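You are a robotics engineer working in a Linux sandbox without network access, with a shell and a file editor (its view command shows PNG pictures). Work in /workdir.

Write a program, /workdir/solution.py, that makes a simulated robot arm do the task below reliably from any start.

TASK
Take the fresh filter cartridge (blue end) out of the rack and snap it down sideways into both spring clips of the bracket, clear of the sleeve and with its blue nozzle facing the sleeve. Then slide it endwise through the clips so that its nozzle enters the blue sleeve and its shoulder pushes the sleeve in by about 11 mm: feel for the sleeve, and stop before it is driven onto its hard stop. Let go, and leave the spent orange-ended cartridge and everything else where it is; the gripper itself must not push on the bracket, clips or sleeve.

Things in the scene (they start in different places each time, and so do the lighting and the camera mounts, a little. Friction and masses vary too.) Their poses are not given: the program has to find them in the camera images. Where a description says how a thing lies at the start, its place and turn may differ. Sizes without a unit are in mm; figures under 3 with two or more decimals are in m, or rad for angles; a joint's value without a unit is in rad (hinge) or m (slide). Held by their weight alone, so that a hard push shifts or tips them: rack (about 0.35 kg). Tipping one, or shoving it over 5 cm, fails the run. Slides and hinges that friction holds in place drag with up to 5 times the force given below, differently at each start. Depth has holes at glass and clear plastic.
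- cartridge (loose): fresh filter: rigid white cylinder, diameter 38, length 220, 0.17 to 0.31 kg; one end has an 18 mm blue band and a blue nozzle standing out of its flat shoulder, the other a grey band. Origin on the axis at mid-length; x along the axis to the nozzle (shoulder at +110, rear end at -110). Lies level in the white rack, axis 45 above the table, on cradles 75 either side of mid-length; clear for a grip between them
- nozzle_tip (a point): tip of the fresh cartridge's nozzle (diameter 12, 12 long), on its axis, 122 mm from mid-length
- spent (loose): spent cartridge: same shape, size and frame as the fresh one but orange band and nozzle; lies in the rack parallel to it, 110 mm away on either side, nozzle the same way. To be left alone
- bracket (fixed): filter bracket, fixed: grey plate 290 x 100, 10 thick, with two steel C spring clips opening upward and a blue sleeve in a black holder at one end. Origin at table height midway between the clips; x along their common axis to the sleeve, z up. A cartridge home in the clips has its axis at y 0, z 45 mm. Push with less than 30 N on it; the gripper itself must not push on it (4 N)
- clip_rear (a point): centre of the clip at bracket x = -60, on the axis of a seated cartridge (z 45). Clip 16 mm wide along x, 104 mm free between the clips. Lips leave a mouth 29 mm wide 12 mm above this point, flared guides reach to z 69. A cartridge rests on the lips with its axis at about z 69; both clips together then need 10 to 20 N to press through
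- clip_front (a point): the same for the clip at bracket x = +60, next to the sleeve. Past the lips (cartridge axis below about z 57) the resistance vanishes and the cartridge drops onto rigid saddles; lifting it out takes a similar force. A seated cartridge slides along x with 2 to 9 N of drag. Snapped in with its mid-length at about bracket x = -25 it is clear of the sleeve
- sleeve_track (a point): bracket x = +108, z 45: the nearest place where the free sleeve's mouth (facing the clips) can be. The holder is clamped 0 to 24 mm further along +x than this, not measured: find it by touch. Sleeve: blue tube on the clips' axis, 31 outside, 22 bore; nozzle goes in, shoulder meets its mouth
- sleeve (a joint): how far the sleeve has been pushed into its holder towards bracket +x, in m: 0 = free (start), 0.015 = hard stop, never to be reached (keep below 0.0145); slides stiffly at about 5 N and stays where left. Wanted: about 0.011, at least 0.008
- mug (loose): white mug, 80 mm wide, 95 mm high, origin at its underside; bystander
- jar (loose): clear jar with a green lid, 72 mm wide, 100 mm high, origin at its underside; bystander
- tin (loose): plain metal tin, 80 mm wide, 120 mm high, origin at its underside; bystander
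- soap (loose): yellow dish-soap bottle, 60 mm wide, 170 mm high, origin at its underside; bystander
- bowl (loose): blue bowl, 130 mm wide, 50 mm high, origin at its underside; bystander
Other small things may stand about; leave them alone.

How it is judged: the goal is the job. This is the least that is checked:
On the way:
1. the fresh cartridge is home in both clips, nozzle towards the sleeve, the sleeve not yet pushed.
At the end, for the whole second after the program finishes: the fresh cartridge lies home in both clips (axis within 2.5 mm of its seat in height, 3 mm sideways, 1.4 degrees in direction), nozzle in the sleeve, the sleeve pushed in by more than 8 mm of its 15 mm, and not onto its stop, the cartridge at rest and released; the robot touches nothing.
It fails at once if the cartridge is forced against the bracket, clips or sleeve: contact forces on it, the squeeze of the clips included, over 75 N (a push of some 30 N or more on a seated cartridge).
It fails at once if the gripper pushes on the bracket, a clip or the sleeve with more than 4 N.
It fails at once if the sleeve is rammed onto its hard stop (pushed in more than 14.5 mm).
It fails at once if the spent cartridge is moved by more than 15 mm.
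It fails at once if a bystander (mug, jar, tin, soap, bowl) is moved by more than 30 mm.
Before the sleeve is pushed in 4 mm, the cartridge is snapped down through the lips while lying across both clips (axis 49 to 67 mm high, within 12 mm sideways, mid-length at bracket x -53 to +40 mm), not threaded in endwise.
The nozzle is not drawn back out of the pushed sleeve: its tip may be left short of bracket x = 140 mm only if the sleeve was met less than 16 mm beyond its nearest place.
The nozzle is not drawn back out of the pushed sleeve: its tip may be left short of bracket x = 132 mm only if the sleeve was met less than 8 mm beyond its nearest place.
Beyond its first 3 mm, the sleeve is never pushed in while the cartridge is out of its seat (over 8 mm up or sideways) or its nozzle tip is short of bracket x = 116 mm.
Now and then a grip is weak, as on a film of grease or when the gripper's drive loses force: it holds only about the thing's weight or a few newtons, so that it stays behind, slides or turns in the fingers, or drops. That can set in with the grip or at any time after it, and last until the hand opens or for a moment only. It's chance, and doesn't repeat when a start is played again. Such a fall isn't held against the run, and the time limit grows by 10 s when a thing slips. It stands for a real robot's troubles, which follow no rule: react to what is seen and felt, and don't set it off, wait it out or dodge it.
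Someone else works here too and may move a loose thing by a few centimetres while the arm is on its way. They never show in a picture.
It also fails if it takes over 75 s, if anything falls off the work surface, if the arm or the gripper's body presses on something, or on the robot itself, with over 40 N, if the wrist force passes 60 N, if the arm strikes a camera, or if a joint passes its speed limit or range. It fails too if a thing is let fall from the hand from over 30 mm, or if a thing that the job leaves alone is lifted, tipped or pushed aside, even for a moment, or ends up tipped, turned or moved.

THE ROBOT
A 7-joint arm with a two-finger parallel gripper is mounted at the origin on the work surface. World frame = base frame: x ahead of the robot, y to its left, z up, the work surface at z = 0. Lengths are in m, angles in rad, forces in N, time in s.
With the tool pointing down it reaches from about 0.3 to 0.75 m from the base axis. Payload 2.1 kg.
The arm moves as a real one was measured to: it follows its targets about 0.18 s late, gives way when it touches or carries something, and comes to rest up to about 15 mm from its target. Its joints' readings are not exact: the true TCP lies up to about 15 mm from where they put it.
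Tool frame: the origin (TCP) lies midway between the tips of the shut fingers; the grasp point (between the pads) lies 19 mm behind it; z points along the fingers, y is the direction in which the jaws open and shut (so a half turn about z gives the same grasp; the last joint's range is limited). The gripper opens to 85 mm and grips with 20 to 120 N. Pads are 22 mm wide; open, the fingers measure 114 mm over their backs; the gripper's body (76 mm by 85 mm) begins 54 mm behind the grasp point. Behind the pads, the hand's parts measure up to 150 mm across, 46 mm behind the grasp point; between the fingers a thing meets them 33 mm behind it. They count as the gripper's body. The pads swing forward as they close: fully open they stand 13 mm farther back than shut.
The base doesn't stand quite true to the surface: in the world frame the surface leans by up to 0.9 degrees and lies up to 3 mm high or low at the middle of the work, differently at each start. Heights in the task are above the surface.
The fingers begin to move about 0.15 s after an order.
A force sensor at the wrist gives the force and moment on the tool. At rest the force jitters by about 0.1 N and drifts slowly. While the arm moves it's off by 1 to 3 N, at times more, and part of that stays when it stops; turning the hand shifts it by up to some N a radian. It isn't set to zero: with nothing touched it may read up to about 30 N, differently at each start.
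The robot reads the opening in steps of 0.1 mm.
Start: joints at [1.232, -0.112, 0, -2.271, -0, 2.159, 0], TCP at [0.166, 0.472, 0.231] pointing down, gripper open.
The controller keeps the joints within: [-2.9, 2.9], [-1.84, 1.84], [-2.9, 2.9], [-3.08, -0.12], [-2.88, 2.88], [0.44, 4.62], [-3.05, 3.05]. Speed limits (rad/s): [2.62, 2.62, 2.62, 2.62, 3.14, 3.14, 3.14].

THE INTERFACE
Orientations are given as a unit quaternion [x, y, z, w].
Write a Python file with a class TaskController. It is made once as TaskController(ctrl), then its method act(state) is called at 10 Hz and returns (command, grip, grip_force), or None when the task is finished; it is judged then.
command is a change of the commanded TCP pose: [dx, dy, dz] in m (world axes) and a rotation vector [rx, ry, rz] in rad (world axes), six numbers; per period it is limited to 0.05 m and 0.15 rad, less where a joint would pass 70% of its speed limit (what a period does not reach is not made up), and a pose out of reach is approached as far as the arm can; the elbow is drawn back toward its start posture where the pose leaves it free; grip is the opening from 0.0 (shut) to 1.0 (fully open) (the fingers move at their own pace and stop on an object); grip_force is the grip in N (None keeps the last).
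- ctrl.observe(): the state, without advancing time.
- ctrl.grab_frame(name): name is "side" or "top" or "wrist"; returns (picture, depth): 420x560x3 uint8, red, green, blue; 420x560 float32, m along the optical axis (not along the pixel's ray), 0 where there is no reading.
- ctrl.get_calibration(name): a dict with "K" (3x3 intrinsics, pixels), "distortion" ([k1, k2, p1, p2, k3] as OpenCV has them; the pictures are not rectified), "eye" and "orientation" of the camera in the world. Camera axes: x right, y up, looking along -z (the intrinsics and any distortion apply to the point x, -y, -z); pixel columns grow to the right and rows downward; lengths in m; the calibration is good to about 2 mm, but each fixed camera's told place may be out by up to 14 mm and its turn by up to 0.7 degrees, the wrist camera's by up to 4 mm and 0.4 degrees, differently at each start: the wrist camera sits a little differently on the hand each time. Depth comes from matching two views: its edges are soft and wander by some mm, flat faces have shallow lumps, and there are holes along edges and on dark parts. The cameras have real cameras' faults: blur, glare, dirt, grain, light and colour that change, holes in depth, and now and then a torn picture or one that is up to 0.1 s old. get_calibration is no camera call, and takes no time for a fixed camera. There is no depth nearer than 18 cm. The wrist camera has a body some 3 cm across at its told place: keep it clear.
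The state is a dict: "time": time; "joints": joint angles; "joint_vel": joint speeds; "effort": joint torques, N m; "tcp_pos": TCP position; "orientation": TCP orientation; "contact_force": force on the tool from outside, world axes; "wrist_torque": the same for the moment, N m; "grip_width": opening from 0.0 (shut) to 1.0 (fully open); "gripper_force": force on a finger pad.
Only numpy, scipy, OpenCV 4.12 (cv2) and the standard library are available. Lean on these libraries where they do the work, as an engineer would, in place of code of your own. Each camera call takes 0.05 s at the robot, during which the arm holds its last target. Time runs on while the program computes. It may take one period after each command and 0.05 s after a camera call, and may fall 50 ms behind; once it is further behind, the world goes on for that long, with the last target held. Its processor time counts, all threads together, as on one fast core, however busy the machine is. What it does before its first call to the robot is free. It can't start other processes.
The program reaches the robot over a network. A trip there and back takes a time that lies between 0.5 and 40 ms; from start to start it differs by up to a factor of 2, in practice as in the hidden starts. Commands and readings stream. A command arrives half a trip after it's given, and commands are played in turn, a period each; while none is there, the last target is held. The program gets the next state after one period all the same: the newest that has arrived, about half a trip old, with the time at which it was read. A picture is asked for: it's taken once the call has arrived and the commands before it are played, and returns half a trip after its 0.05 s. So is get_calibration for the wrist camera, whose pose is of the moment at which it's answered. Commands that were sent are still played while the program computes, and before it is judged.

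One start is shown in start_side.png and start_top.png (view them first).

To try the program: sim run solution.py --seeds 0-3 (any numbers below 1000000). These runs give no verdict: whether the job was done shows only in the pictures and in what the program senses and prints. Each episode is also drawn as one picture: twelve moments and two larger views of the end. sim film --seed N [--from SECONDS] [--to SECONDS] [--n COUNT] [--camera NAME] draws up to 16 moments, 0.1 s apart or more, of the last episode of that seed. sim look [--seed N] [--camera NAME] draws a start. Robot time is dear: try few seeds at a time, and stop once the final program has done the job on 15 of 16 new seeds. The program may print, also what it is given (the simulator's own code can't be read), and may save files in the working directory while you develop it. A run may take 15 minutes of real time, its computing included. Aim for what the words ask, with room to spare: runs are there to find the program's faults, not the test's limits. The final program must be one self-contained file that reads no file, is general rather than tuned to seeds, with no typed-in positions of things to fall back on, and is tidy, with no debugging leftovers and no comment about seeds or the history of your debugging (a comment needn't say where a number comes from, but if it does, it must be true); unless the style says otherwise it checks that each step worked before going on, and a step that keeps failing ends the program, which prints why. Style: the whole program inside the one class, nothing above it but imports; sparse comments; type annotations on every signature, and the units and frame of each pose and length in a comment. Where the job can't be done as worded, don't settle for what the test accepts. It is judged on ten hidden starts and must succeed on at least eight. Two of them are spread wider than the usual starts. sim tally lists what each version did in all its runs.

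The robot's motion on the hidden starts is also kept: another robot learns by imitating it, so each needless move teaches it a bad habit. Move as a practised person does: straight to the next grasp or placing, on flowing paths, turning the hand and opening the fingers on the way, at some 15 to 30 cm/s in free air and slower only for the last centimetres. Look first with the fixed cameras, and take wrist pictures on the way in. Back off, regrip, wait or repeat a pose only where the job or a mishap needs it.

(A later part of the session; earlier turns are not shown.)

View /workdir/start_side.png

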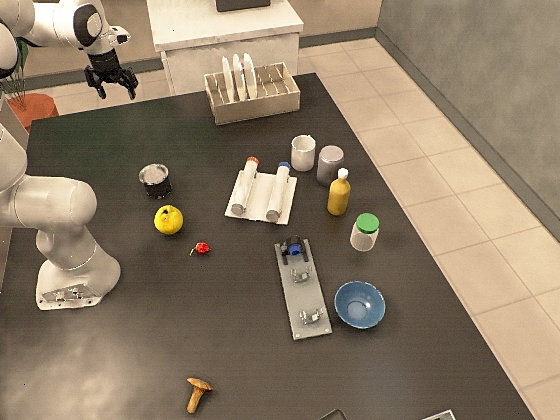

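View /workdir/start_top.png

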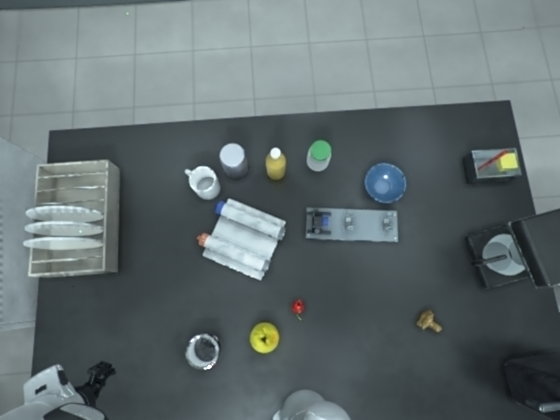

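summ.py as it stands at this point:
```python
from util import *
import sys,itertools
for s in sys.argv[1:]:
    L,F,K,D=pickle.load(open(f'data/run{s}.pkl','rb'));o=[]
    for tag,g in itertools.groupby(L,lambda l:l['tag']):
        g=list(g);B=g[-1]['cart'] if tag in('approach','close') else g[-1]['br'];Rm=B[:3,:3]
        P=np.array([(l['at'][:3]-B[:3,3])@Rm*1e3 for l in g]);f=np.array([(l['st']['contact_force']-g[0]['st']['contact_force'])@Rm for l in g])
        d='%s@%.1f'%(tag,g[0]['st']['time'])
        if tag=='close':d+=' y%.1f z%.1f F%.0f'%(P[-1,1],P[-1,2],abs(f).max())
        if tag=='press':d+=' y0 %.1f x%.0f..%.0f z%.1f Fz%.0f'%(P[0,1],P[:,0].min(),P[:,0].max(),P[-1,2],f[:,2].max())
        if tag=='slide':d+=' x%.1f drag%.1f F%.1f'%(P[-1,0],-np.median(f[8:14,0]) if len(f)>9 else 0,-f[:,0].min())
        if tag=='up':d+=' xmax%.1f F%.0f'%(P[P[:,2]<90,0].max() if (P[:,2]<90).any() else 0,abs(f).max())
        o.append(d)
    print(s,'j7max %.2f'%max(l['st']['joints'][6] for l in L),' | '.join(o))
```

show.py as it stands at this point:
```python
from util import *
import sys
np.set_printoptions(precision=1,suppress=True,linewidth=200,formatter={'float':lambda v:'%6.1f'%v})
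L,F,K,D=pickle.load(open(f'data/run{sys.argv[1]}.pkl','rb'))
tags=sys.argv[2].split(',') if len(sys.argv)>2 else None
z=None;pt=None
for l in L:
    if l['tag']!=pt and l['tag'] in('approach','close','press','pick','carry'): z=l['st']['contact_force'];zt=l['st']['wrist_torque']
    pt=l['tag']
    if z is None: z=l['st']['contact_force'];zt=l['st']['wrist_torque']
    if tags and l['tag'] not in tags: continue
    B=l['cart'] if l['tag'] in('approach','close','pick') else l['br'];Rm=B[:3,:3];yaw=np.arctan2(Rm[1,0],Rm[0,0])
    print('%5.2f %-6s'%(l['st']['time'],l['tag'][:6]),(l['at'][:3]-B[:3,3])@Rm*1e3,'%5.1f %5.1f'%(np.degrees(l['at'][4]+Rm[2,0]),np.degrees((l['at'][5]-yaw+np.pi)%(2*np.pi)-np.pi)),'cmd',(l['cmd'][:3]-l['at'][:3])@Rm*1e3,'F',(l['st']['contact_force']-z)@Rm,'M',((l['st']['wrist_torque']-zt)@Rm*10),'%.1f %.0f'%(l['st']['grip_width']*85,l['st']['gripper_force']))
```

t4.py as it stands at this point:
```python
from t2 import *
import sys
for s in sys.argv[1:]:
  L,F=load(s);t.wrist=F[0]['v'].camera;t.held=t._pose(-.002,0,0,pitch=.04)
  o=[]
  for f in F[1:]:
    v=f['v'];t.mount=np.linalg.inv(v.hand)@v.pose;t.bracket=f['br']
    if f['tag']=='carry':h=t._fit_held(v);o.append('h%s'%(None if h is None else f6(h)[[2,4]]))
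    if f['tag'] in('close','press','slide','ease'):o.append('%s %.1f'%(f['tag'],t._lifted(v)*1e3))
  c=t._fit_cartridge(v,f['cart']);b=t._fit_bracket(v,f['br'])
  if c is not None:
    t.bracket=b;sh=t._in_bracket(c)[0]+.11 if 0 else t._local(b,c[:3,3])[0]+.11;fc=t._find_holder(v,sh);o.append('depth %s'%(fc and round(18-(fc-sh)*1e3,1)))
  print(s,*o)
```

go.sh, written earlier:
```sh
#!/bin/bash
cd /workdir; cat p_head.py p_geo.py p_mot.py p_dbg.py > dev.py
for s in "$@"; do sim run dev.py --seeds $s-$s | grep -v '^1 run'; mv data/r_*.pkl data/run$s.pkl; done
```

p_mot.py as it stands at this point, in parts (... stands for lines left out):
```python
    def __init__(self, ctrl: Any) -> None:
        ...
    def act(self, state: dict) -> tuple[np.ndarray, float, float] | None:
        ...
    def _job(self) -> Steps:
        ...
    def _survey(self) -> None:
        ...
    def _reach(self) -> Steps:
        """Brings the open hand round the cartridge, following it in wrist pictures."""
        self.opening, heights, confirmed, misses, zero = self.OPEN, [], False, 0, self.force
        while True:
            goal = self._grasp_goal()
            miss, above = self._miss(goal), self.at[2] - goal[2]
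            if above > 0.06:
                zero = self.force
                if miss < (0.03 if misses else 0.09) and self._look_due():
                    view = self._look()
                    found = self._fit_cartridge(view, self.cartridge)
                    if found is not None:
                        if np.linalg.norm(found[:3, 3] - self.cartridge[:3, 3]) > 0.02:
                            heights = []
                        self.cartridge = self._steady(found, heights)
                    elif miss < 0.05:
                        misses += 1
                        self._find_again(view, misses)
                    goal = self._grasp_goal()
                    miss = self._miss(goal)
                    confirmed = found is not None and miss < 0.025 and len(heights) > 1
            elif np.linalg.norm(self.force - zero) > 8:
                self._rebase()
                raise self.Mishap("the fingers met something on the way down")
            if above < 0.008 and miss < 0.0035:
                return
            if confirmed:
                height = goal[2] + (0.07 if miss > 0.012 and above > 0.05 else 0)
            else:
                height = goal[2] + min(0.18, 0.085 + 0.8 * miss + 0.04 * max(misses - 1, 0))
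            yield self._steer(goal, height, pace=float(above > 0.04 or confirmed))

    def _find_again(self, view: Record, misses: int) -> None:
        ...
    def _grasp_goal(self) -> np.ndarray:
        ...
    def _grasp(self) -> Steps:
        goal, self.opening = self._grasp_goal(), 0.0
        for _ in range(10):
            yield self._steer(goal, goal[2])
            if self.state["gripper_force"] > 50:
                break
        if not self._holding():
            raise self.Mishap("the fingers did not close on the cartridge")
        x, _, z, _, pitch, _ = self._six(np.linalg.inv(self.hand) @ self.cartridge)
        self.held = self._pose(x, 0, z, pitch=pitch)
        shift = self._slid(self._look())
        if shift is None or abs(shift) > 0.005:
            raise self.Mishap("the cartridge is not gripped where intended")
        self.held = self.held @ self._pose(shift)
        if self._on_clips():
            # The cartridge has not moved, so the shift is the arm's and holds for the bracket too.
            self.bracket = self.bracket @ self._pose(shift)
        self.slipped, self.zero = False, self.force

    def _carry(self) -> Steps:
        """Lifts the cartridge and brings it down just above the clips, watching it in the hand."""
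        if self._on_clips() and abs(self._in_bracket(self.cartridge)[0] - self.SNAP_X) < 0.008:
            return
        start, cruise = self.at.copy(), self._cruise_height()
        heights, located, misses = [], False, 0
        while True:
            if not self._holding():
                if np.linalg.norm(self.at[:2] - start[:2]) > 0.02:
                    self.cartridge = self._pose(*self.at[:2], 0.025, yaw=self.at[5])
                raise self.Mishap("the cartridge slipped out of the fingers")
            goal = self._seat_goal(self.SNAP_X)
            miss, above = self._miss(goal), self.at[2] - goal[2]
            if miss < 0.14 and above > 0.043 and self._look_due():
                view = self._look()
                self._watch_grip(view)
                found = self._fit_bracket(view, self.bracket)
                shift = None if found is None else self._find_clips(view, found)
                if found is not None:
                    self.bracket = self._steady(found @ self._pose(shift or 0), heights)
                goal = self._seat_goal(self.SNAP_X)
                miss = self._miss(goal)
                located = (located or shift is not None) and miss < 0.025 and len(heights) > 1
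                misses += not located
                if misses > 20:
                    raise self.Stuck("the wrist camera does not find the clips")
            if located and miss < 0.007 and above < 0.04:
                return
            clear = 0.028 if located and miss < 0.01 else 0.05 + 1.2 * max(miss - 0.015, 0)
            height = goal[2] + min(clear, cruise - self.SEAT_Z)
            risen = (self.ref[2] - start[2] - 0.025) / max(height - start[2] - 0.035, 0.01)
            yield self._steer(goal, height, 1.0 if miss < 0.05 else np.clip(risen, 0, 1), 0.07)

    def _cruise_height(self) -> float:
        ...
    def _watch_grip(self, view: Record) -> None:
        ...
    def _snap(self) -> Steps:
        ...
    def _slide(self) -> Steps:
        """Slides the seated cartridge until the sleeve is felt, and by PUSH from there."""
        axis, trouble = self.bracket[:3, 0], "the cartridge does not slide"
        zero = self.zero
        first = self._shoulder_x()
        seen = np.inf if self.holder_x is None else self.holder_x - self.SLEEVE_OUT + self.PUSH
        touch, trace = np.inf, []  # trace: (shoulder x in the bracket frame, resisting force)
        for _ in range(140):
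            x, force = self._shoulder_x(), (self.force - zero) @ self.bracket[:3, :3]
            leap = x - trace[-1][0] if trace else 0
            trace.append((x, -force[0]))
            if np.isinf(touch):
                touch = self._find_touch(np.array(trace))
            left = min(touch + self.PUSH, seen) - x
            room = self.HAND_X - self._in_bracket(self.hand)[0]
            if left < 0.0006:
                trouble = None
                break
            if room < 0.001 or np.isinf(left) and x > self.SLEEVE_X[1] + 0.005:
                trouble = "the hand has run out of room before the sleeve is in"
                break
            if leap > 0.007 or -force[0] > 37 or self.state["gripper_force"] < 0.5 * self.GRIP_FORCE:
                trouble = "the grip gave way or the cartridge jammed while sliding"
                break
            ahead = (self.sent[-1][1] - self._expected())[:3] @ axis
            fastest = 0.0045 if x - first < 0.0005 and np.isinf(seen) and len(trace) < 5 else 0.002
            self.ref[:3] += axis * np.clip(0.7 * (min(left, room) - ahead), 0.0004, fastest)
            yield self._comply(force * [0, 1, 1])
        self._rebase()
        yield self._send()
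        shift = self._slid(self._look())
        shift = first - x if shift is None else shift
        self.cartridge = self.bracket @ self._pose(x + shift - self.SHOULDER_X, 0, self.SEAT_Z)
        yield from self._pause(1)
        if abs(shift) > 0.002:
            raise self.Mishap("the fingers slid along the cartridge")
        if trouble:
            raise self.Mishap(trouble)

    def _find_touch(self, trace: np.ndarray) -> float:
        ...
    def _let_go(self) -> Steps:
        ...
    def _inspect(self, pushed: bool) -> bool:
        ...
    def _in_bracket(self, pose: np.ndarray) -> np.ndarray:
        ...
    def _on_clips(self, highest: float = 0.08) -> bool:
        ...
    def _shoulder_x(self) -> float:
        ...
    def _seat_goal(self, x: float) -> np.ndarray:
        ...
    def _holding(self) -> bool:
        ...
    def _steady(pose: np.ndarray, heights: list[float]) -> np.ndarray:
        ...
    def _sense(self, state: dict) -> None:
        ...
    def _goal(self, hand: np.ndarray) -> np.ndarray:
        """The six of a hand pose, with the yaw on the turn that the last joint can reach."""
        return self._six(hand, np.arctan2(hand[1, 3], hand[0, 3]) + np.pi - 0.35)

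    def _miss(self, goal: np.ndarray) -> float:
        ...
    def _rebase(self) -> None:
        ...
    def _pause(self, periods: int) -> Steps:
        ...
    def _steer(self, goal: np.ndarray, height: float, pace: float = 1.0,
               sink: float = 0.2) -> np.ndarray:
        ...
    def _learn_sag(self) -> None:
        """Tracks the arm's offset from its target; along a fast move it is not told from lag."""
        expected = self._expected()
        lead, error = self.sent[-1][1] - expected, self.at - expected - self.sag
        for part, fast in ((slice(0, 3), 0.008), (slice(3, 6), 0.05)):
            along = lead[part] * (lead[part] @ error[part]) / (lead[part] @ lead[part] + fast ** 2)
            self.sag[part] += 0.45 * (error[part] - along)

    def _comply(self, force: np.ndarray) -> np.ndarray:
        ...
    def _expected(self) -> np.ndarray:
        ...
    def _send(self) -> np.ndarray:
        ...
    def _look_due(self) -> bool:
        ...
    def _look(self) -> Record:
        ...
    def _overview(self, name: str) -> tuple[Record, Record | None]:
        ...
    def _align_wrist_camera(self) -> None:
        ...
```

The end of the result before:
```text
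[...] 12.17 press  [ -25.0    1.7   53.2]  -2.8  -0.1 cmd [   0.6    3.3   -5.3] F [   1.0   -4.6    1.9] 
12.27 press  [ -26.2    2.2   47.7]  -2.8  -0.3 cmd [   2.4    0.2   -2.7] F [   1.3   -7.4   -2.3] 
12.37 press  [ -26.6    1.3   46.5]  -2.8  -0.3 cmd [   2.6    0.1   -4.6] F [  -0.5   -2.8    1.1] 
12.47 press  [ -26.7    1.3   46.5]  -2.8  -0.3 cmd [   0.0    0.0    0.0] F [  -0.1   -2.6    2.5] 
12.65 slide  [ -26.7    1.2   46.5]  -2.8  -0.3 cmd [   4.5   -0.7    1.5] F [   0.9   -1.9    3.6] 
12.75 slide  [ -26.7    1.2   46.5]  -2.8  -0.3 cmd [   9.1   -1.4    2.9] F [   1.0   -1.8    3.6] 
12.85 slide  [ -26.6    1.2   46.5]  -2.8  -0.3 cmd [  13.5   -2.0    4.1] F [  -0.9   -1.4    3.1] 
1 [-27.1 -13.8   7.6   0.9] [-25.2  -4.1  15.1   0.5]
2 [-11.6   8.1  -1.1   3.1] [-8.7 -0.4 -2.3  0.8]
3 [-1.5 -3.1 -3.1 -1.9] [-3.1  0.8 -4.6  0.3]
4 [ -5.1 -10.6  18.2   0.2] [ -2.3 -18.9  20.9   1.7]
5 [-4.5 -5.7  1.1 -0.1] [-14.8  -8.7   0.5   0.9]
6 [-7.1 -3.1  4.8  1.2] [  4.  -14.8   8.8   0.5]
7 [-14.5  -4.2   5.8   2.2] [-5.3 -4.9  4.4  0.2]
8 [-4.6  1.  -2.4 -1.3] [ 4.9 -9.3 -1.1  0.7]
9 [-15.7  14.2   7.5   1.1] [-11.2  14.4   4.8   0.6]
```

```bash
cd /workdir; python3 - <<'E'
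s=open('p_mot.py').read()
def rep(a,b):
    global s
    assert a in s,a
    s=s.replace(a,b)
rep('''        self.opening, heights, confirmed, misses, zero = self.OPEN, [], False, 0, self.force
        while True:
''','''        self.opening, heights, confirmed, misses, zero = self.OPEN, [], False, 0, self.force
        waited = 0
        for _ in range(150):
''')
rep('''            if above < 0.008 and miss < 0.0035:
                return
''','''            waited += above < 0.008
            if above < 0.008 and miss < 0.003 + 0.0002 * waited:
                return
''')
rep('''pace=float(above > 0.04 or confirmed))
''','''pace=float(above > 0.04 or confirmed))
        raise self.Mishap("the hand does not get to the cartridge")
''')
rep('''        heights, located, misses = [], False, 0
        while True:
''','''        heights, located = [], False
        for _ in range(130):
''')
rep('''                misses += not located
                if misses > 20:
                    raise self.Stuck("the wrist camera does not find the clips")
''','')
rep('''np.clip(risen, 0, 1), 0.07)
''','''np.clip(risen, 0, 1), 0.07)
        raise self.Stuck("the cartridge cannot be lined up with the clips")
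''')
rep('''        self.slipped, self.zero = False, self.force
''','''        self.slipped, self.zero = False, self.force
        self.ref, self.sag, self.climb = self.at.copy(), self.at - self.sent[-1][1], 0.0
''')
rep('''            self.sag[part] += 0.45 * (error[part] - along)
''','''            self.sag[part] += 0.45 * (error[part] - along)
        self.sag = np.clip(self.sag, -self.MOST_SAG, self.MOST_SAG)
''')
rep("left < 0.0006","left < 0.0004")
rep("+ np.pi - 0.35)","+ np.pi - 0.1)")
open('p_mot.py','w').write(s)
s=open('p_head.py').read()
rep("    TOOL =","    MOST_SAG = np.repeat([0.04, 0.15], 3)  # six: the largest offset of the arm that is made up for\n    TOOL =")
open('p_head.py','w').write(s)
E
cat > p_fault.py <<'E'

_Dev = TaskController
class TaskController(_Dev):
    mode='@MODE@'; on=False; done=False; n=0
    def act(s, st):
        if s.on and s.mode!='drop': st=dict(st,gripper_force=100.)
        m=s.mode
        if not s.done and not s.on and hasattr(s,'ref'):
            if m=='move' and s.tag=='approach' and s.at[2]<.175:
                s.cartridge=s.cartridge@s._pose(-.025,.035,yaw=.15);s.done=True;print('inject',st['time'])
            elif m!='move':
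                x=s._in_bracket(s.hand)
                s.on={'drop':s.tag=='carry' and np.hypot(x[0],x[1])<.24,'drop2':s.tag=='carry' and np.hypot(x[0],x[1])<.08,'stay':s.tag=='carry','press':s.tag=='press' and x[2]<.069,'slide':s.tag=='slide' and x[0]>-.012,'sag':s.tag=='carry' and np.hypot(x[0],x[1])<.3}[m]
                if s.on: print('inject',st['time'])
        r=super().act(st)
        if s.on and r is not None:
            s.n+=1
            if r[1]>.5 or m=='sag' and s.n>1 or m in('drop','drop2') and s.n>2: s.on=False;s.done=True
            else: r=(r[0],.47 if m!='sag' else .452,20.)
        return r
E
cat > gof.sh <<'E'
#!/bin/bash
cd /workdir; ./go.sh; { cat dev.py; sed "s/@MODE@/$1/" p_fault.py; } > fault.py
sim run fault.py --seeds $2-$2 | grep -v '^1 run'; mv data/r_*.pkl data/run$2.pkl; python3 summ.py $2
E
chmod +x gof.sh; ./gof.sh move 10; ./gof.sh drop 11; ./gof.sh stay 12; ./gof.sh press 13; ./gof.sh slide 14
```

```text
seed 10: ran (20.88 s, 0.75 s of it while the program computed)
  peaks (forces smoothed over 0.04 s; joint_speed as a share of its limit): {'wrist_N': 17.24, 'joint_speed': 0.28}
  printed:
    inject 4.8833
    Done: the sleeve is seen pushed in by 10.6 mm
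seed 10 drawn, picture: /workdir/pics/film_28_10.png
10 j7max 2.28 approach@0.7 | close@7.2 y-0.5 z2.9 F4 | carry@7.8 | press@11.7 y0 -1.7 x-24..-19 z48.2 Fz18 | slide@13.9 x29.2 drag4.4 F10.0 | up@17.9 xmax29.1 F4 | insp@19.5
seed 11: ran (31.31 s, 1.05 s of it while the program computed)
  peaks (forces smoothed over 0.04 s; joint_speed as a share of its limit): {'wrist_N': 17.55, 'joint_speed': 0.65}
  printed:
    7.2 s: the cartridge slipped out of the fingers
    inject 12.6
    13.4 s: the cartridge slipped out of the fingers
    Done: the sleeve is seen pushed in by 10.6 mm
seed 11 drawn, picture: /workdir/pics/film_29_11.png
11 j7max 2.44 approach@0.8 | close@6.0 y2.1 z0.6 F2 | carry@6.6 | up@7.2 xmax-343.2 F1 | approach@8.6 | close@10.5 y-1.6 z0.9 F4 | carry@11.1 | up@13.4 xmax0.0 F2 | approach@15.1 | close@18.2 y-1.6 z-2.0 F1 | carry@18.8 | press@21.5 y0 -4.1 x-22..-15 z39.6 Fz17 | slide@24.4 x25.6 drag6.1 F14.3 | up@28.2 xmax27.8 F4 | insp@29.9
seed 12: ran (34.0 s, 1.27 s of it while the program computed)
  peaks (forces smoothed over 0.04 s; joint_speed as a share of its limit): {'wrist_N': 14.88, 'joint_speed': 0.32}
  printed:
    inject 5.5333
    10.7 s: the cartridge slid in the fingers while it was pressed
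    Done: the sleeve is seen pushed in by 10.2 mm
seed 12 drawn, picture: /workdir/pics/film_30_12.png
12 j7max 2.31 approach@0.8 | close@4.8 y0.9 z1.1 F1 | carry@5.4 | press@9.3 y0 -0.1 x-24..-24 z42.4 Fz0 | up@10.7 xmax-22.7 F2 | approach@12.5 | close@18.8 y-0.1 z1.9 F3 | carry@19.4 | press@23.2 y0 -0.9 x-28..-27 z45.3 Fz16 | slide@26.0 x33.5 drag3.2 F14.3 | up@30.8 xmax33.5 F3 | insp@32.5
seed 13: ran (24.18 s, 0.7 s of it while the program computed)
  peaks (forces smoothed over 0.04 s; joint_speed as a share of its limit): {'wrist_N': 13.58, 'joint_speed': 0.32}
  printed:
    inject 10.1917
    11.2 s: the cartridge slid in the fingers while it was pressed
    Done: the sleeve is seen pushed in by 11.0 mm
seed 13 drawn, picture: /workdir/pics/film_31_13.png
13 j7max 2.06 approach@0.7 | close@4.7 y0.5 z1.2 F7 | carry@5.3 | press@9.0 y0 -3.7 x-25..-21 z50.1 Fz14 | up@11.2 xmax-19.5 F3 | approach@12.8 | close@14.5 y-1.2 z1.0 F6 | press@15.1 y0 -0.1 x-28..-25 z45.4 Fz10 | slide@17.7 x12.2 drag4.9 F13.5 | up@21.2 xmax12.1 F7 | insp@22.7
seed 14: ran (25.27 s, 0.33 s of it while the program computed)
  peaks (forces smoothed over 0.04 s; joint_speed as a share of its limit): {'wrist_N': 16.16, 'joint_speed': 0.24}
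  printed:
    inject 11.9333
    13.9 s: the fingers slid along the cartridge
    15.6 s: 34.1 mm are left to slide
    Done: the sleeve is seen pushed in by 9.7 mm
seed 14 drawn, picture: /workdir/pics/film_32_14.png
14 j7max 1.53 approach@0.5 | close@4.4 y-0.4 z2.2 F3 | carry@5.0 | press@8.6 y0 -4.6 x-29..-24 z47.3 Fz16 | slide@10.9 x34.2 drag3.0 F3.7 | up@13.9 xmax34.0 F2 | approach@15.6 | close@17.6 y-0.8 z0.6 F10 | slide@18.2 x22.1 drag3.7 F15.9 | up@22.3 xmax22.0 F4 | insp@23.9
```

View /workdir/pics/film_29_11.png

```bash
cd /workdir; sim tally | tail -7; python3 show.py 11 | cut -c1-140 | awk '($1>5.9 && $1<7.8) || ($1>12.5&&$1<19.3) || ($1>21&&$1<24.6)'; python3 t4.py 11 12 13 14
```

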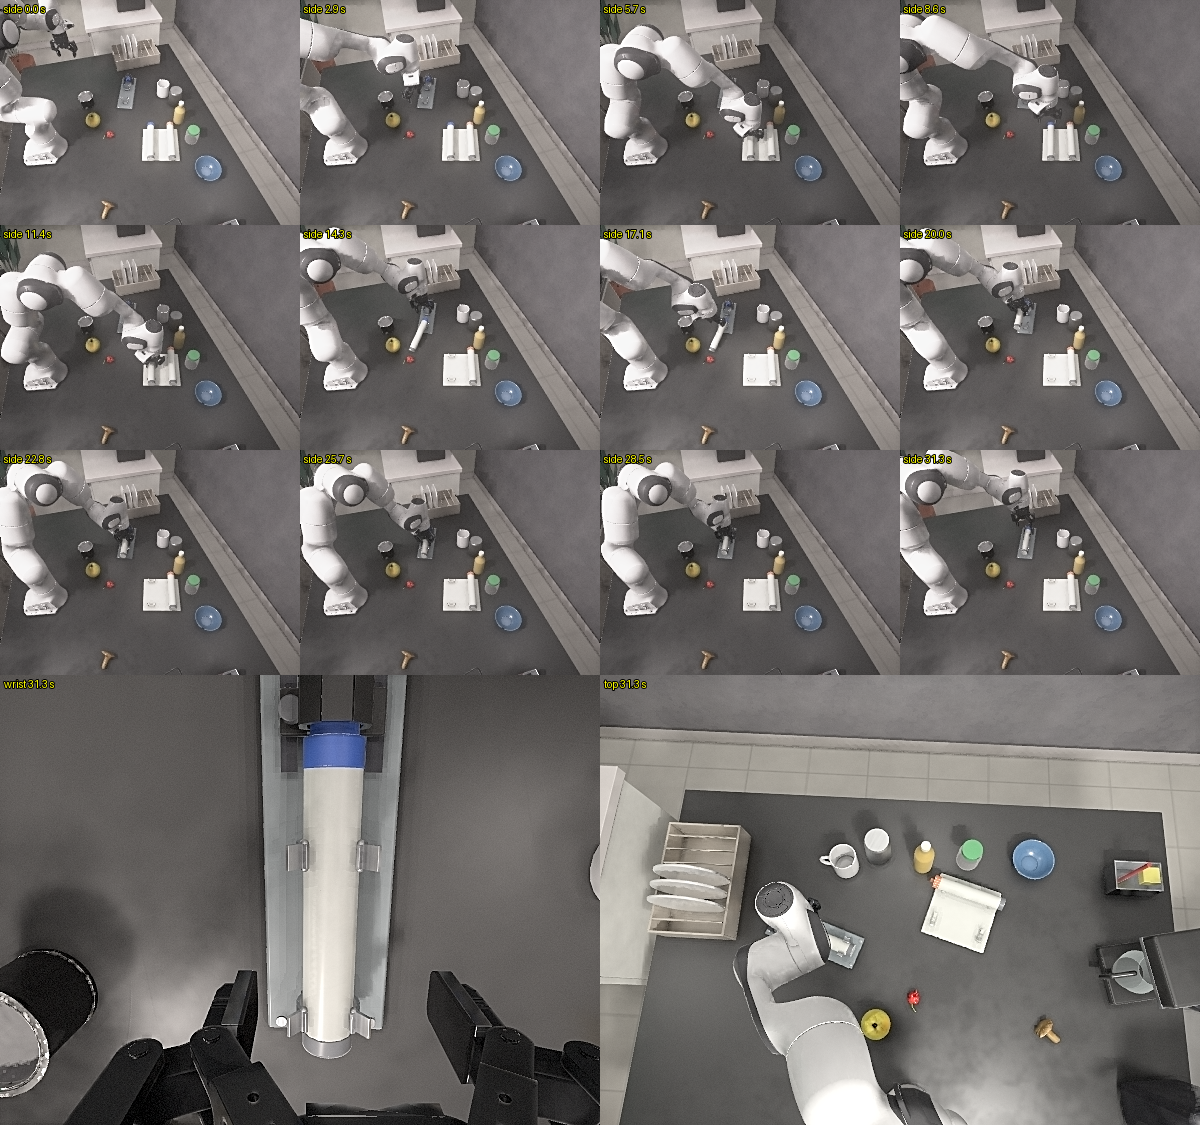

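```text
version 7, dev.py: 4 runs, on seeds 6-9; peak wrist force 16 N, highest fall 0 mm, largest shift of a thing to be left alone 2 mm
version 8, fault.py: 1 runs, on seeds 10; peak wrist force 17 N, highest fall 0 mm, largest shift of a thing to be left alone 1 mm
version 9, fault.py: 1 runs, on seeds 11; peak wrist force 18 N, highest fall 30 mm, largest shift of a thing to be left alone 5 mm
version 10, fault.py: 1 runs, on seeds 12; peak wrist force 15 N, highest fall 0 mm, largest shift of a thing to be left alone 2 mm
version 11, fault.py: 1 runs, on seeds 13; peak wrist force 14 N, highest fall 0 mm, largest shift of a thing to be left alone 0 mm
version 12, fault.py: 1 runs, on seeds 14; peak wrist force 16 N, highest fall 0 mm, largest shift of a thing to be left alone 3 mm
The program as it stands hasn't run.
 5.93 approa [   2.0    3.5    1.0]  -2.3   0.1 cmd [   0.3   -5.6   -1.0] F [   0.4   -0.2    0.4] M [  -0.6   -1.5   -2.1] 68.0 0
 6.03 close  [   2.1    3.4    0.4]  -2.4   0.0 cmd [   0.1   -6.1   -0.0] F [   0.0    0.0    0.0] M [   0.0    0.0    0.0] 68.0 0
 6.13 close  [   2.1    3.1    0.4]  -2.5  -0.0 cmd [  -0.0   -6.5    0.3] F [   0.1    0.3    0.1] M [  -0.2    0.2   -0.2] 68.0 0
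 6.23 close  [   2.4    2.9    0.3]  -2.6  -0.0 cmd [  -0.4   -7.0    0.7] F [  -0.0    0.0   -0.0] M [  -0.2    0.2   -0.0] 67.5 0
 6.33 close  [   2.6    2.8    0.3]  -2.7  -0.1 cmd [  -0.8   -7.6    1.2] F [  -0.1    0.1   -0.2] M [  -0.1    0.3   -0.0] 53.7 0
 6.43 close  [   2.9    2.1    0.6]  -2.8  -0.1 cmd [  -1.4   -7.2    1.1] F [   0.0   -2.2   -0.6] M [  -6.2    1.2   -0.2] 38.8 1
 6.63 carry  [-348.7 -196.6   47.5]  -1.9   2.4 cmd [  -1.1   -6.3    7.3] F [   0.0    0.0    0.0] M [   0.0    0.0    0.0] 35.6 100
 6.73 carry  [-348.6 -196.6   47.4]  -1.9   2.4 cmd [  -1.1   -6.4   21.5] F [   0.5   -2.0   -3.0] M [  -5.0   -1.1   -0.4] 37.1 24
 6.83 carry  [-348.5 -196.6   47.4]  -1.9   2.5 cmd [  -1.4   -6.3   39.2] F [   0.3   -0.2   -2.2] M [  -1.2   -0.7   -0.5] 37.3 14
 6.93 carry  [-348.4 -196.8   48.5]  -1.9   2.7 cmd [   4.1   -2.6   53.5] F [   0.5   -0.6   -3.3] M [  -0.7   -0.9   -0.7] 37.3 13
 7.03 carry  [-348.2 -197.6   55.0]  -1.9   3.0 cmd [  13.7    4.7   60.3] F [   0.6   -0.2   -3.5] M [  -0.2   -0.9   -1.3] 37.3 12
 7.13 carry  [-347.1 -198.7   68.5]  -2.0   3.3 cmd [  27.0   15.6   58.7] F [  -0.0   -0.1   -2.0] M [   0.1   -0.5   -1.1] 37.3 8
 7.23 up     [-343.2 -199.1   86.8]  -2.2   3.4 cmd [  23.1   16.0   40.3] F [  -0.1   -2.1   -1.5] M [  -4.8   -0.7   -0.8] 25.0 0
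 7.33 up     [-335.0 -199.8  106.3]  -2.4   3.3 cmd [  14.9   16.7   20.8] F [  -1.0   -2.2   -1.3] M [  -5.1   -0.4   -0.9] 9.0 0
 7.43 up     [-324.2 -197.7  121.5]  -2.6   3.2 cmd [   4.2   14.6    5.6] F [   0.5   -1.5   -0.3] M [  -4.5   -1.8   -1.0] 0.7 0
 7.53 up     [-317.5 -194.7  128.6]  -2.6   3.2 cmd [  -2.6   11.6   -1.5] F [   1.0   -1.6   -0.3] M [  -4.2   -1.8   -1.0] 14.6 0
 7.63 up     [-316.3 -192.5  129.2]  -2.6   3.1 cmd [  -3.8    9.4   -2.0] F [   0.4   -1.5   -0.2] M [  -4.2   -1.5   -0.8] 29.5 0
 7.73 up     [-316.6 -190.3  127.4]  -2.6   3.1 cmd [  -3.5    7.2   -0.3] F [   0.3   -2.0   -1.2] M [  -4.3   -1.0   -0.9] 44.3 0
12.60 carry  [-170.2  -85.0  134.8]  -2.0   1.1 cmd [  64.2   45.5    9.3] F [  -0.2   -1.1   -2.9] M [  -3.2   -0.3   -0.6] 35.5 100
12.70 carry  [-148.2  -70.7  135.8]  -1.9   0.8 cmd [  64.0   43.5    8.3] F [   0.2   -1.3   -3.8] M [  -3.0   -0.4   -0.5] 35.5 100
12.90 carry  [-112.3  -25.5  137.7]  -2.2   0.4 cmd [  41.3   18.5    5.7] F [   0.2   -0.6   -0.5] M [  -2.9   -1.0   -0.7] 40.0 0
13.07 carry  [ -88.4   -8.9  140.7]  -2.3   0.3 cmd [  34.5    3.2    1.2] F [   1.8    0.9   -0.3] M [  -1.5   -2.2   -0.7] 40.0 0
13.26 carry  [ -78.9   -3.9  142.2]  -2.0  -0.2 cmd [  40.2    0.1   -2.5] F [  -0.9   -0.8   -0.4] M [  -2.5   -0.1   -0.5] 26.7 0
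13.42 up     [ -64.0    0.9  143.9]  -2.0  -0.2 cmd [  25.3   -4.7   -4.2] F [   1.8   -0.6   -0.8] M [  -1.7   -1.7   -0.7] 3.0 0
13.52 up     [ -58.1    2.2  144.0]  -2.0  -0.3 cmd [  19.3   -6.0   -4.2] F [  -0.6   -0.7   -0.3] M [  -2.0   -0.4   -0.7] 0.0 0
13.62 up     [ -51.0    2.2  143.7]  -2.1  -0.3 cmd [  12.3   -6.0   -3.9] F [   0.7   -0.4   -0.8] M [  -2.2   -1.2   -0.7] 0.5 0
13.72 up     [ -46.2    2.5  142.6]  -2.1  -0.3 cmd [   7.4   -6.3   -2.9] F [   0.7   -0.8   -0.6] M [  -2.0   -1.4   -0.5] 14.4 0
13.82 up     [ -44.2    2.6  141.6]  -2.2  -0.3 cmd [   5.4   -6.4   -1.8] F [   0.7   -0.1   -0.6] M [  -2.1   -1.1   -0.8] 29.4 0
13.92 up     [ -44.0    2.1  141.1]  -2.1  -0.3 cmd [   5.3   -5.8   -1.3] F [   0.8   -0.8   -0.8] M [  -2.2   -1.0   -0.6] 44.2 0
14.02 up     [ -44.4    1.5  140.9]  -2.1  -0.4 cmd [   9.7   -7.8    3.9] F [   0.8   -0.8   -0.4] M [  -2.2   -0.7   -0.5] 59.0 0
14.12 up     [ -44.5    1.2  141.0]  -2.1  -0.4 cmd [  11.8   -8.8   15.2] F [   0.7   -0.8   -0.4] M [  -2.3   -0.8   -0.7] 67.9 0
14.22 up     [ -43.7    0.1  141.8]  -2.2  -0.4 cmd [  12.5   -8.4   24.2] F [   0.4   -0.1   -0.9] M [  -2.0   -0.8   -0.8] 68.0 0
14.32 up     [ -41.9   -2.6  145.2]  -2.2  -0.5 cmd [  11.5   -5.6   28.6] F [   0.2   -0.5   -1.5] M [  -1.9   -0.5   -0.6] 68.0 0
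14.42 up     [ -39.3   -5.9  151.3]  -2.0  -0.7 cmd [   9.2   -1.4   26.5] F [   0.6   -0.6   -0.9] M [  -2.3   -0.7   -0.7] 68.0 0
14.52 up     [ -36.0   -8.6  158.3]  -2.0  -1.0 cmd [   5.2    2.4   21.8] F [   0.5   -1.2   -0.7] M [  -2.5   -0.9   -0.7] 68.0 0
14.62 up     [ -33.4   -9.9  165.2]  -2.0  -1.1 cmd [   1.9    4.8   17.1] F [   1.4   -1.0   -0.5] M [  -2.5   -0.9   -0.8] 68.0 0
14.72 up     [ -32.2   -9.9  170.5]  -2.1  -1.0 cmd [  -0.2    5.9   13.3] F [   1.4   -0.9   -0.4] M [  -2.6   -1.1   -0.7] 68.0 0
14.82 up     [ -32.2   -9.2  173.8]  -2.2  -0.8 cmd [  -0.9    6.1   10.8] F [   1.0   -0.8   -0.5] M [  -2.5   -1.0   -0.8] 68.0 0
15.07 approa [  30.9   -7.3  150.4]  -2.1   0.1 cmd [  -7.1    6.8    0.1] F [   0.0    0.0    0.0] M [   0.0    0.0    0.0] 68.0 0
15.17 approa [  30.8   -7.1  151.1]  -2.1   0.2 cmd [ -19.5    9.3  -12.7] F [  -0.2   -0.0    0.1] M [  -0.1    0.1    0.2] 68.0 0
15.42 approa [ 101.9    3.6  117.0]  -1.8  11.3 cmd [ -33.3    5.3   -0.6] F [  -0.2    0.1   -0.7] M [   0.0   -0.3   -0.1] 68.0 0
15.52 approa [  95.1    3.4  110.7]  -1.6  11.3 cmd [ -49.7    4.7   17.6] F [  -0.6    0.1   -0.8] M [  -0.2    0.4    0.1] 68.0 0
15.62 approa [  89.5    3.3  107.5]  -1.5  10.8 cmd [ -62.3    4.0   37.1] F [   1.5   -0.1   -0.4] M [   0.0   -1.1   -0.2] 68.0 0
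15.72 approa [  77.9    1.8  109.0]  -1.6   9.5 cmd [ -64.8    5.4   49.4] F [   0.6   -0.1   -0.7] M [   0.1   -1.0   -0.1] 68.0 0
15.82 approa [  61.4   -2.1  117.7]  -1.9   7.7 cmd [ -58.5   10.6   51.2] F [   0.2   -0.1   -1.3] M [  -0.2   -0.5   -0.1] 68.0 0
15.92 approa [  43.0   -5.7  132.9]  -2.3   5.9 cmd [ -43.7   16.1   36.7] F [  -0.7   -0.7   -0.9] M [  -0.4    0.2   -0.0] 68.0 0
16.02 approa [  26.3   -6.7  150.4]  -2.6   4.2 cmd [ -28.6   18.2   12.3] F [  -0.3   -1.1    0.7] M [  -0.4    0.7   -0.0] 68.0 0
16.21 approa [  65.3   -6.1  167.9]  12.8   8.1 cmd [ -18.1   11.3  -14.6] F [  -0.2   -0.1    1.8] M [   0.1    0.8   -0.1] 68.0 0
16.31 approa [  59.7   -2.5  167.9]  13.0   7.5 cmd [ -16.2    7.6  -22.8] F [  -0.2    0.0    0.8] M [   0.3    0.3   -0.3] 68.0 0
16.41 approa [  55.3    0.0  163.6]  13.0   6.9 cmd [ -15.0    5.1  -24.7] F [   0.8    0.5    0.2] M [   0.2    0.1   -0.2] 68.0 0
16.61 approa [  49.6   -0.4  147.0]   9.0   2.9 cmd [ -15.5    5.6  -20.7] F [   0.7   -0.1    0.5] M [   0.0    1.0   -0.1] 68.0 0
16.71 approa [  44.8   -1.8  138.1]   6.4   1.1 cmd [ -16.6    7.9  -30.5] F [  -1.0    0.5    0.1] M [  -0.3    2.1   -0.2] 68.0 0
16.81 approa [  41.3   -2.1  131.7]   4.3   0.1 cmd [ -18.6    8.8  -43.3] F [  -0.1    0.2    0.1] M [  -0.1    2.4   -0.2] 68.0 0
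17.00 approa [  37.2    1.3  114.0]  -2.3  -1.0 cmd [ -21.2    3.1  -45.2] F [  -0.1   -0.2    0.7] M [  -0.0    3.7   -0.4] 68.0 0
17.10 approa [  30.0    4.9  100.4]  -3.7  -1.2 cmd [ -18.1   -2.3  -49.3] F [  -1.7    0.1   -0.6] M [   0.3    4.5   -0.2] 68.0 0
17.20 approa [  24.0    6.7   89.0]  -4.0  -1.1 cmd [ -14.9   -6.0  -53.1] F [  -0.5   -0.1    0.4] M [   0.2    4.3   -0.1] 68.0 0
17.39 approa [  12.5    9.9   62.7]  -4.7  -1.0 cmd [   0.1  -13.1  -21.1] F [  -0.9   -0.1    0.2] M [   0.3    4.4   -0.2] 68.0 0
17.49 approa [   5.5   10.4   48.5]  -4.1  -0.9 cmd [   7.2  -16.2  -16.6] F [  -1.0   -0.1   -0.4] M [   0.4    4.7   -0.2] 68.0 0
17.59 approa [   2.2    7.9   39.7]  -3.0  -0.2 cmd [  10.1  -15.0  -18.3] F [  -0.5    0.0   -0.8] M [   0.5    4.6   -0.3] 68.0 0
17.69 approa [   4.3    4.2   37.1]  -2.5   0.7 cmd [   6.9  -11.7  -25.2] F [  -0.3   -0.7    0.5] M [   0.0    3.6   -0.4] 68.0 0
17.79 approa [   7.2    1.3   34.7]  -2.6   0.6 cmd [   1.9   -8.5  -30.5] F [   0.9   -0.5    0.8] M [   0.2    3.3   -0.4] 68.0 0
17.89 approa [   8.0   -0.6   29.7]  -3.0   0.2 cmd [  -0.2   -6.2  -29.4] F [  -0.5   -0.4    1.2] M [  -0.1    3.6   -0.4] 68.0 0
17.99 approa [   7.1   -0.5   21.8]  -3.1  -0.1 cmd [   0.1   -6.4  -23.7] F [  -0.6   -0.6    0.4] M [   0.0    3.7   -0.4] 68.0 0
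18.09 approa [   5.4    0.4   13.1]  -2.7  -0.0 cmd [   1.3   -7.7  -16.4] F [  -0.6   -0.1    0.1] M [   0.3    3.8   -0.3] 68.0 0
18.19 close  [   3.6    0.9    5.8]  -2.2   0.2 cmd [   2.9   -8.4   -9.2] F [   0.0    0.0    0.0] M [   0.0    0.0    0.0] 68.0 0
18.29 close  [   2.6    0.6    1.0]  -1.8   0.4 cmd [   4.0   -8.2   -3.3] F [   0.2    0.1    0.1] M [  -0.0   -0.1   -0.1] 68.0 0
18.39 close  [   2.3   -0.0   -1.5]  -1.7   0.4 cmd [   4.3   -7.4    0.4] F [   0.6   -0.1    0.1] M [  -0.2   -0.2   -0.0] 67.5 0
18.49 close  [   2.3   -0.9   -2.1]  -1.8   0.4 cmd [   4.2   -6.1    1.9] F [   0.7    0.3    0.2] M [  -0.2   -0.0   -0.1] 53.7 0
18.59 close  [   2.2   -1.6   -2.0]  -2.0   0.3 cmd [   4.2   -4.9    2.7] F [  -0.6    0.6    1.0] M [   1.6    3.0    0.2] 38.8 1
18.79 carry  [-144.2   23.3   45.8] -17.9 -16.9 cmd [   1.7   -6.1   10.2] F [   0.0    0.0    0.0] M [   0.0    0.0    0.0] 35.7 99
18.89 carry  [-144.0   23.6   45.7] -18.0 -16.9 cmd [   1.3   -7.0   24.3] F [  -1.1   -0.5    0.2] M [  -2.0    2.6   -1.1] 35.7 99
18.99 carry  [-143.9   23.5   45.9] -18.0 -16.9 cmd [   1.0   -7.4   41.6] F [  -0.6   -0.3   -4.2] M [  -1.6    3.9   -1.3] 36.4 60
19.09 carry  [-143.2   21.5   47.5] -17.8 -16.2 cmd [   6.3   -6.2   55.1] F [  -0.4   -1.2   -7.6] M [  -3.6    4.4   -2.8] 36.4 59
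19.19 carry  [-141.6   15.5   54.2] -17.4 -15.7 cmd [  15.2    0.0   61.8] F [   0.7   -2.5   -8.1] M [  -5.9    4.7   -4.3] 36.4 59
19.29 carry  [-138.6    8.4   67.0] -17.0 -15.1 cmd [  28.0    7.5   61.1] F [  -0.1   -3.0   -7.5] M [  -6.5    5.1   -4.5] 36.4 59
21.07 carry  [ -25.4   -3.4  101.1]  -1.2   0.0 cmd [   9.3   -3.2  -15.4] F [  -0.0   -2.6   -6.9] M [  -7.8   -1.3   -4.3] 36.4 59
21.18 carry  [ -24.2   -3.6   94.8]  -1.3   0.0 cmd [   7.9   -2.3  -16.2] F [   0.0   -3.3   -7.2] M [  -7.8   -1.3   -4.2] 36.4 59
21.27 carry  [ -23.7   -3.5   89.6]  -1.4   0.0 cmd [   7.0   -1.7  -15.0] F [   0.1   -3.3   -6.8] M [  -7.6   -1.1   -4.2] 36.4 59
21.38 carry  [ -22.9   -3.9   84.6]  -1.5   0.0 cmd [   5.7   -0.6  -11.4] F [  -0.1   -2.8   -7.0] M [  -7.7   -1.2   -4.3] 36.4 59
21.48 press  [ -22.3   -4.1   79.0]  -1.6   0.1 cmd [   5.1   -0.2  -10.3] F [   0.0    0.0    0.0] M [   0.0    0.0    0.0] 36.4 59
21.57 press  [ -22.1   -4.0   73.8]  -1.6   0.1 cmd [   5.0   -0.1   -9.7] F [  -0.1    0.1    0.4] M [   0.1    0.1   -0.0] 36.4 59
21.68 press  [ -21.4   -3.2   72.1]  -1.6   0.1 cmd [   4.0    0.3  -12.4] F [  -0.6    2.7    3.7] M [   5.4    1.9   -0.1] 36.4 59
21.77 press  [ -20.4   -2.5   71.4]  -1.7   0.1 cmd [   2.8    1.0  -16.3] F [  -0.5    3.3    5.8] M [   7.1    1.7    0.2] 36.4 59
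21.88 press  [ -19.5   -1.6   70.2]  -1.7   0.2 cmd [   1.8    1.8  -15.1] F [  -0.3    4.2    7.4] M [   9.8    1.4   -0.0] 36.4 59
21.98 press  [ -18.5    0.3   67.9]  -1.8   0.2 cmd [   0.8    1.8  -17.3] F [   0.2    4.7    6.9] M [  10.8    0.1    0.4] 36.4 59
22.07 press  [ -17.5    0.8   65.7]  -1.9   0.2 cmd [  -0.6    2.7  -19.5] F [  -1.1    3.1    9.9] M [   8.0    2.6    0.6] 36.4 61
22.18 press  [ -17.3    1.0   65.0]  -2.0   0.2 cmd [  -1.2    3.6  -23.3] F [  -1.1    2.4   10.3] M [   6.2    2.7    0.4] 36.4 62
22.27 press  [ -16.9    1.1   63.9]  -2.2   0.2 cmd [  -1.8    4.5  -23.8] F [  -0.5    2.3   10.7] M [   5.2    1.6    0.4] 36.4 63
22.38 press  [ -16.4    1.2   61.8]  -2.4   0.2 cmd [  -2.8    5.5  -23.3] F [  -1.3    2.5   13.6] M [   5.5    2.0    0.7] 35.9 98
22.48 press  [ -15.8    1.2   60.5]  -2.6   0.2 cmd [  -3.9    6.3  -23.6] F [  -1.4    2.2   15.2] M [   5.5    3.3    0.8] 35.9 98
22.57 press  [ -15.7    1.3   60.2]  -2.7   0.2 cmd [  -4.7    7.0  -24.9] F [  -1.4    1.8   15.1] M [   5.0    2.5    0.7] 35.9 99
22.68 press  [ -15.5    1.3   59.9]  -2.8   0.2 cmd [  -5.4    7.7  -26.3] F [  -1.4    1.7   15.9] M [   4.1    2.5    0.6] 35.9 99
22.77 press  [ -15.5    1.4   59.6]  -2.9   0.2 cmd [  -6.0    8.3  -27.5] F [  -1.4    1.4   16.6] M [   3.4    2.1    0.4] 35.9 99
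22.88 press  [ -15.4    1.4   59.2]  -3.0   0.2 cmd [  -6.5    8.8  -28.7] F [  -1.2    1.2   16.8] M [   3.2    1.1    0.6] 35.9 99
22.98 press  [ -15.3    1.5   58.7]  -3.2   0.2 cmd [  -6.9    9.1  -29.8] F [  -0.9    0.9   16.7] M [   2.4   -0.1    0.6] 35.9 99
23.07 press  [ -15.2    1.5   57.6]  -3.3   0.2 cmd [  -7.4    9.5  -30.4] F [  -0.8    1.0   16.5] M [   2.1   -1.8    0.6] 35.9 99
23.18 press  [ -15.0    1.6   56.2]  -3.4   0.2 cmd [  -7.9    9.3  -13.6] F [  -0.8    0.7   16.3] M [   1.3   -2.0    0.3] 35.9 99
23.27 press  [ -15.0    1.7   54.0]  -3.4   0.2 cmd [  -8.2    9.2  -11.3] F [  -0.7    0.0   13.8] M [  -0.4   -3.2    0.3] 35.9 99
23.38 press  [ -15.1    2.0   51.8]  -3.4   0.1 cmd [  -7.0    8.5  -12.2] F [   2.8   -1.4    7.5] M [  -4.6   -9.8   -0.2] 35.9 99
23.48 press  [ -15.1    2.1   51.7]  -3.4   0.2 cmd [  -5.9    7.9  -15.1] F [   2.9   -1.5    4.9] M [  -5.1   -9.5   -0.2] 35.9 99
23.57 press  [ -15.1    2.1   51.7]  -3.4   0.1 cmd [  -4.8    7.3  -18.0] F [   2.6   -1.6    6.7] M [  -4.9   -9.1   -0.3] 35.9 99
23.68 press  [ -15.2    2.1   51.6]  -3.4   0.1 cmd [  -3.9    6.9  -20.9] F [   2.1   -1.3    8.5] M [  -4.6   -8.0   -0.0] 35.9 99
23.77 press  [ -15.1    2.1   51.6]  -3.4   0.1 cmd [  -3.6    6.5  -23.9] F [   0.9   -1.1    9.9] M [  -4.0   -5.8    0.0] 35.9 100
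23.88 press  [ -15.1    2.1   50.9]  -3.4   0.1 cmd [  -3.3    6.1  -26.3] F [   0.8   -1.2    9.9] M [  -4.4   -5.9   -0.1] 35.9 100
23.98 press  [ -15.3    2.3   48.5]  -3.4   0.1 cmd [  -2.6    4.1   -5.9] F [   1.3   -3.0    6.8] M [  -7.3   -6.7   -0.3] 35.9 99
24.07 press  [ -16.7    3.0   42.4]  -3.2   0.1 cmd [  -0.2    1.0    0.2] F [   2.5   -6.3   -1.1] M [ -14.8   -3.0   -1.1] 35.9 100
24.18 press  [ -17.5    2.0   39.6]  -3.1   0.2 cmd [   0.0    0.0    0.0] F [   1.8   -2.6    3.5] M [  -7.6    0.4    1.3] 35.9 101
24.38 slide  [ -17.6    2.0   39.7]  -3.0   0.2 cmd [   4.6   -1.1   -0.0] F [   2.9   -2.9    0.2] M [  -8.0   -2.0    1.3] 35.9 100
24.48 slide  [ -17.6    2.0   39.7]  -3.0   0.2 cmd [   9.1   -2.2    0.0] F [   2.9   -2.8    0.1] M [  -7.5   -2.4    1.2] 35.9 100
24.57 slide  [ -17.5    2.0   39.7]  -3.0   0.2 cmd [  13.5   -2.9    0.4] F [   1.7   -1.9    0.9] M [  -5.3    0.3    1.1] 35.9 100
11 close 0.1 close 0.1 h[-3.8  2.8] hNone close 0.7 h[2.  0.1] h[ 0.6 -1. ] h[ 1.2 -0.2] h[ 1.4 -0. ] h[2.7 0.5] press 6.4 slide 2.7 depth 10.6
12 close 26.3 hNone hNone hNone hNone hNone press 24.6 close 26.3 h[-1.8  0.4] h[-1.4  1. ] h[-0.7  1.3] h[-0.3  0.9] h[-2.4 -0.3] press -7.8 slide 7.9 depth 10.2
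13 close 24.7 h[-2.6  1.4] h[-2.6  1.7] h[-2.  2.] h[-2.2  2.2] h[-3.   1.5] press 16.0 close 19.2 press -5.5 slide -6.9 depth 11.0
14 close 25.8 h[-0.4  4.5] h[0.1 4.7] h[-0.9  4. ] h[0.3 4.7] h[0.4 4.6] press -4.7 slide 14.2 close 2.1 slide 13.2 depth 9.7
```

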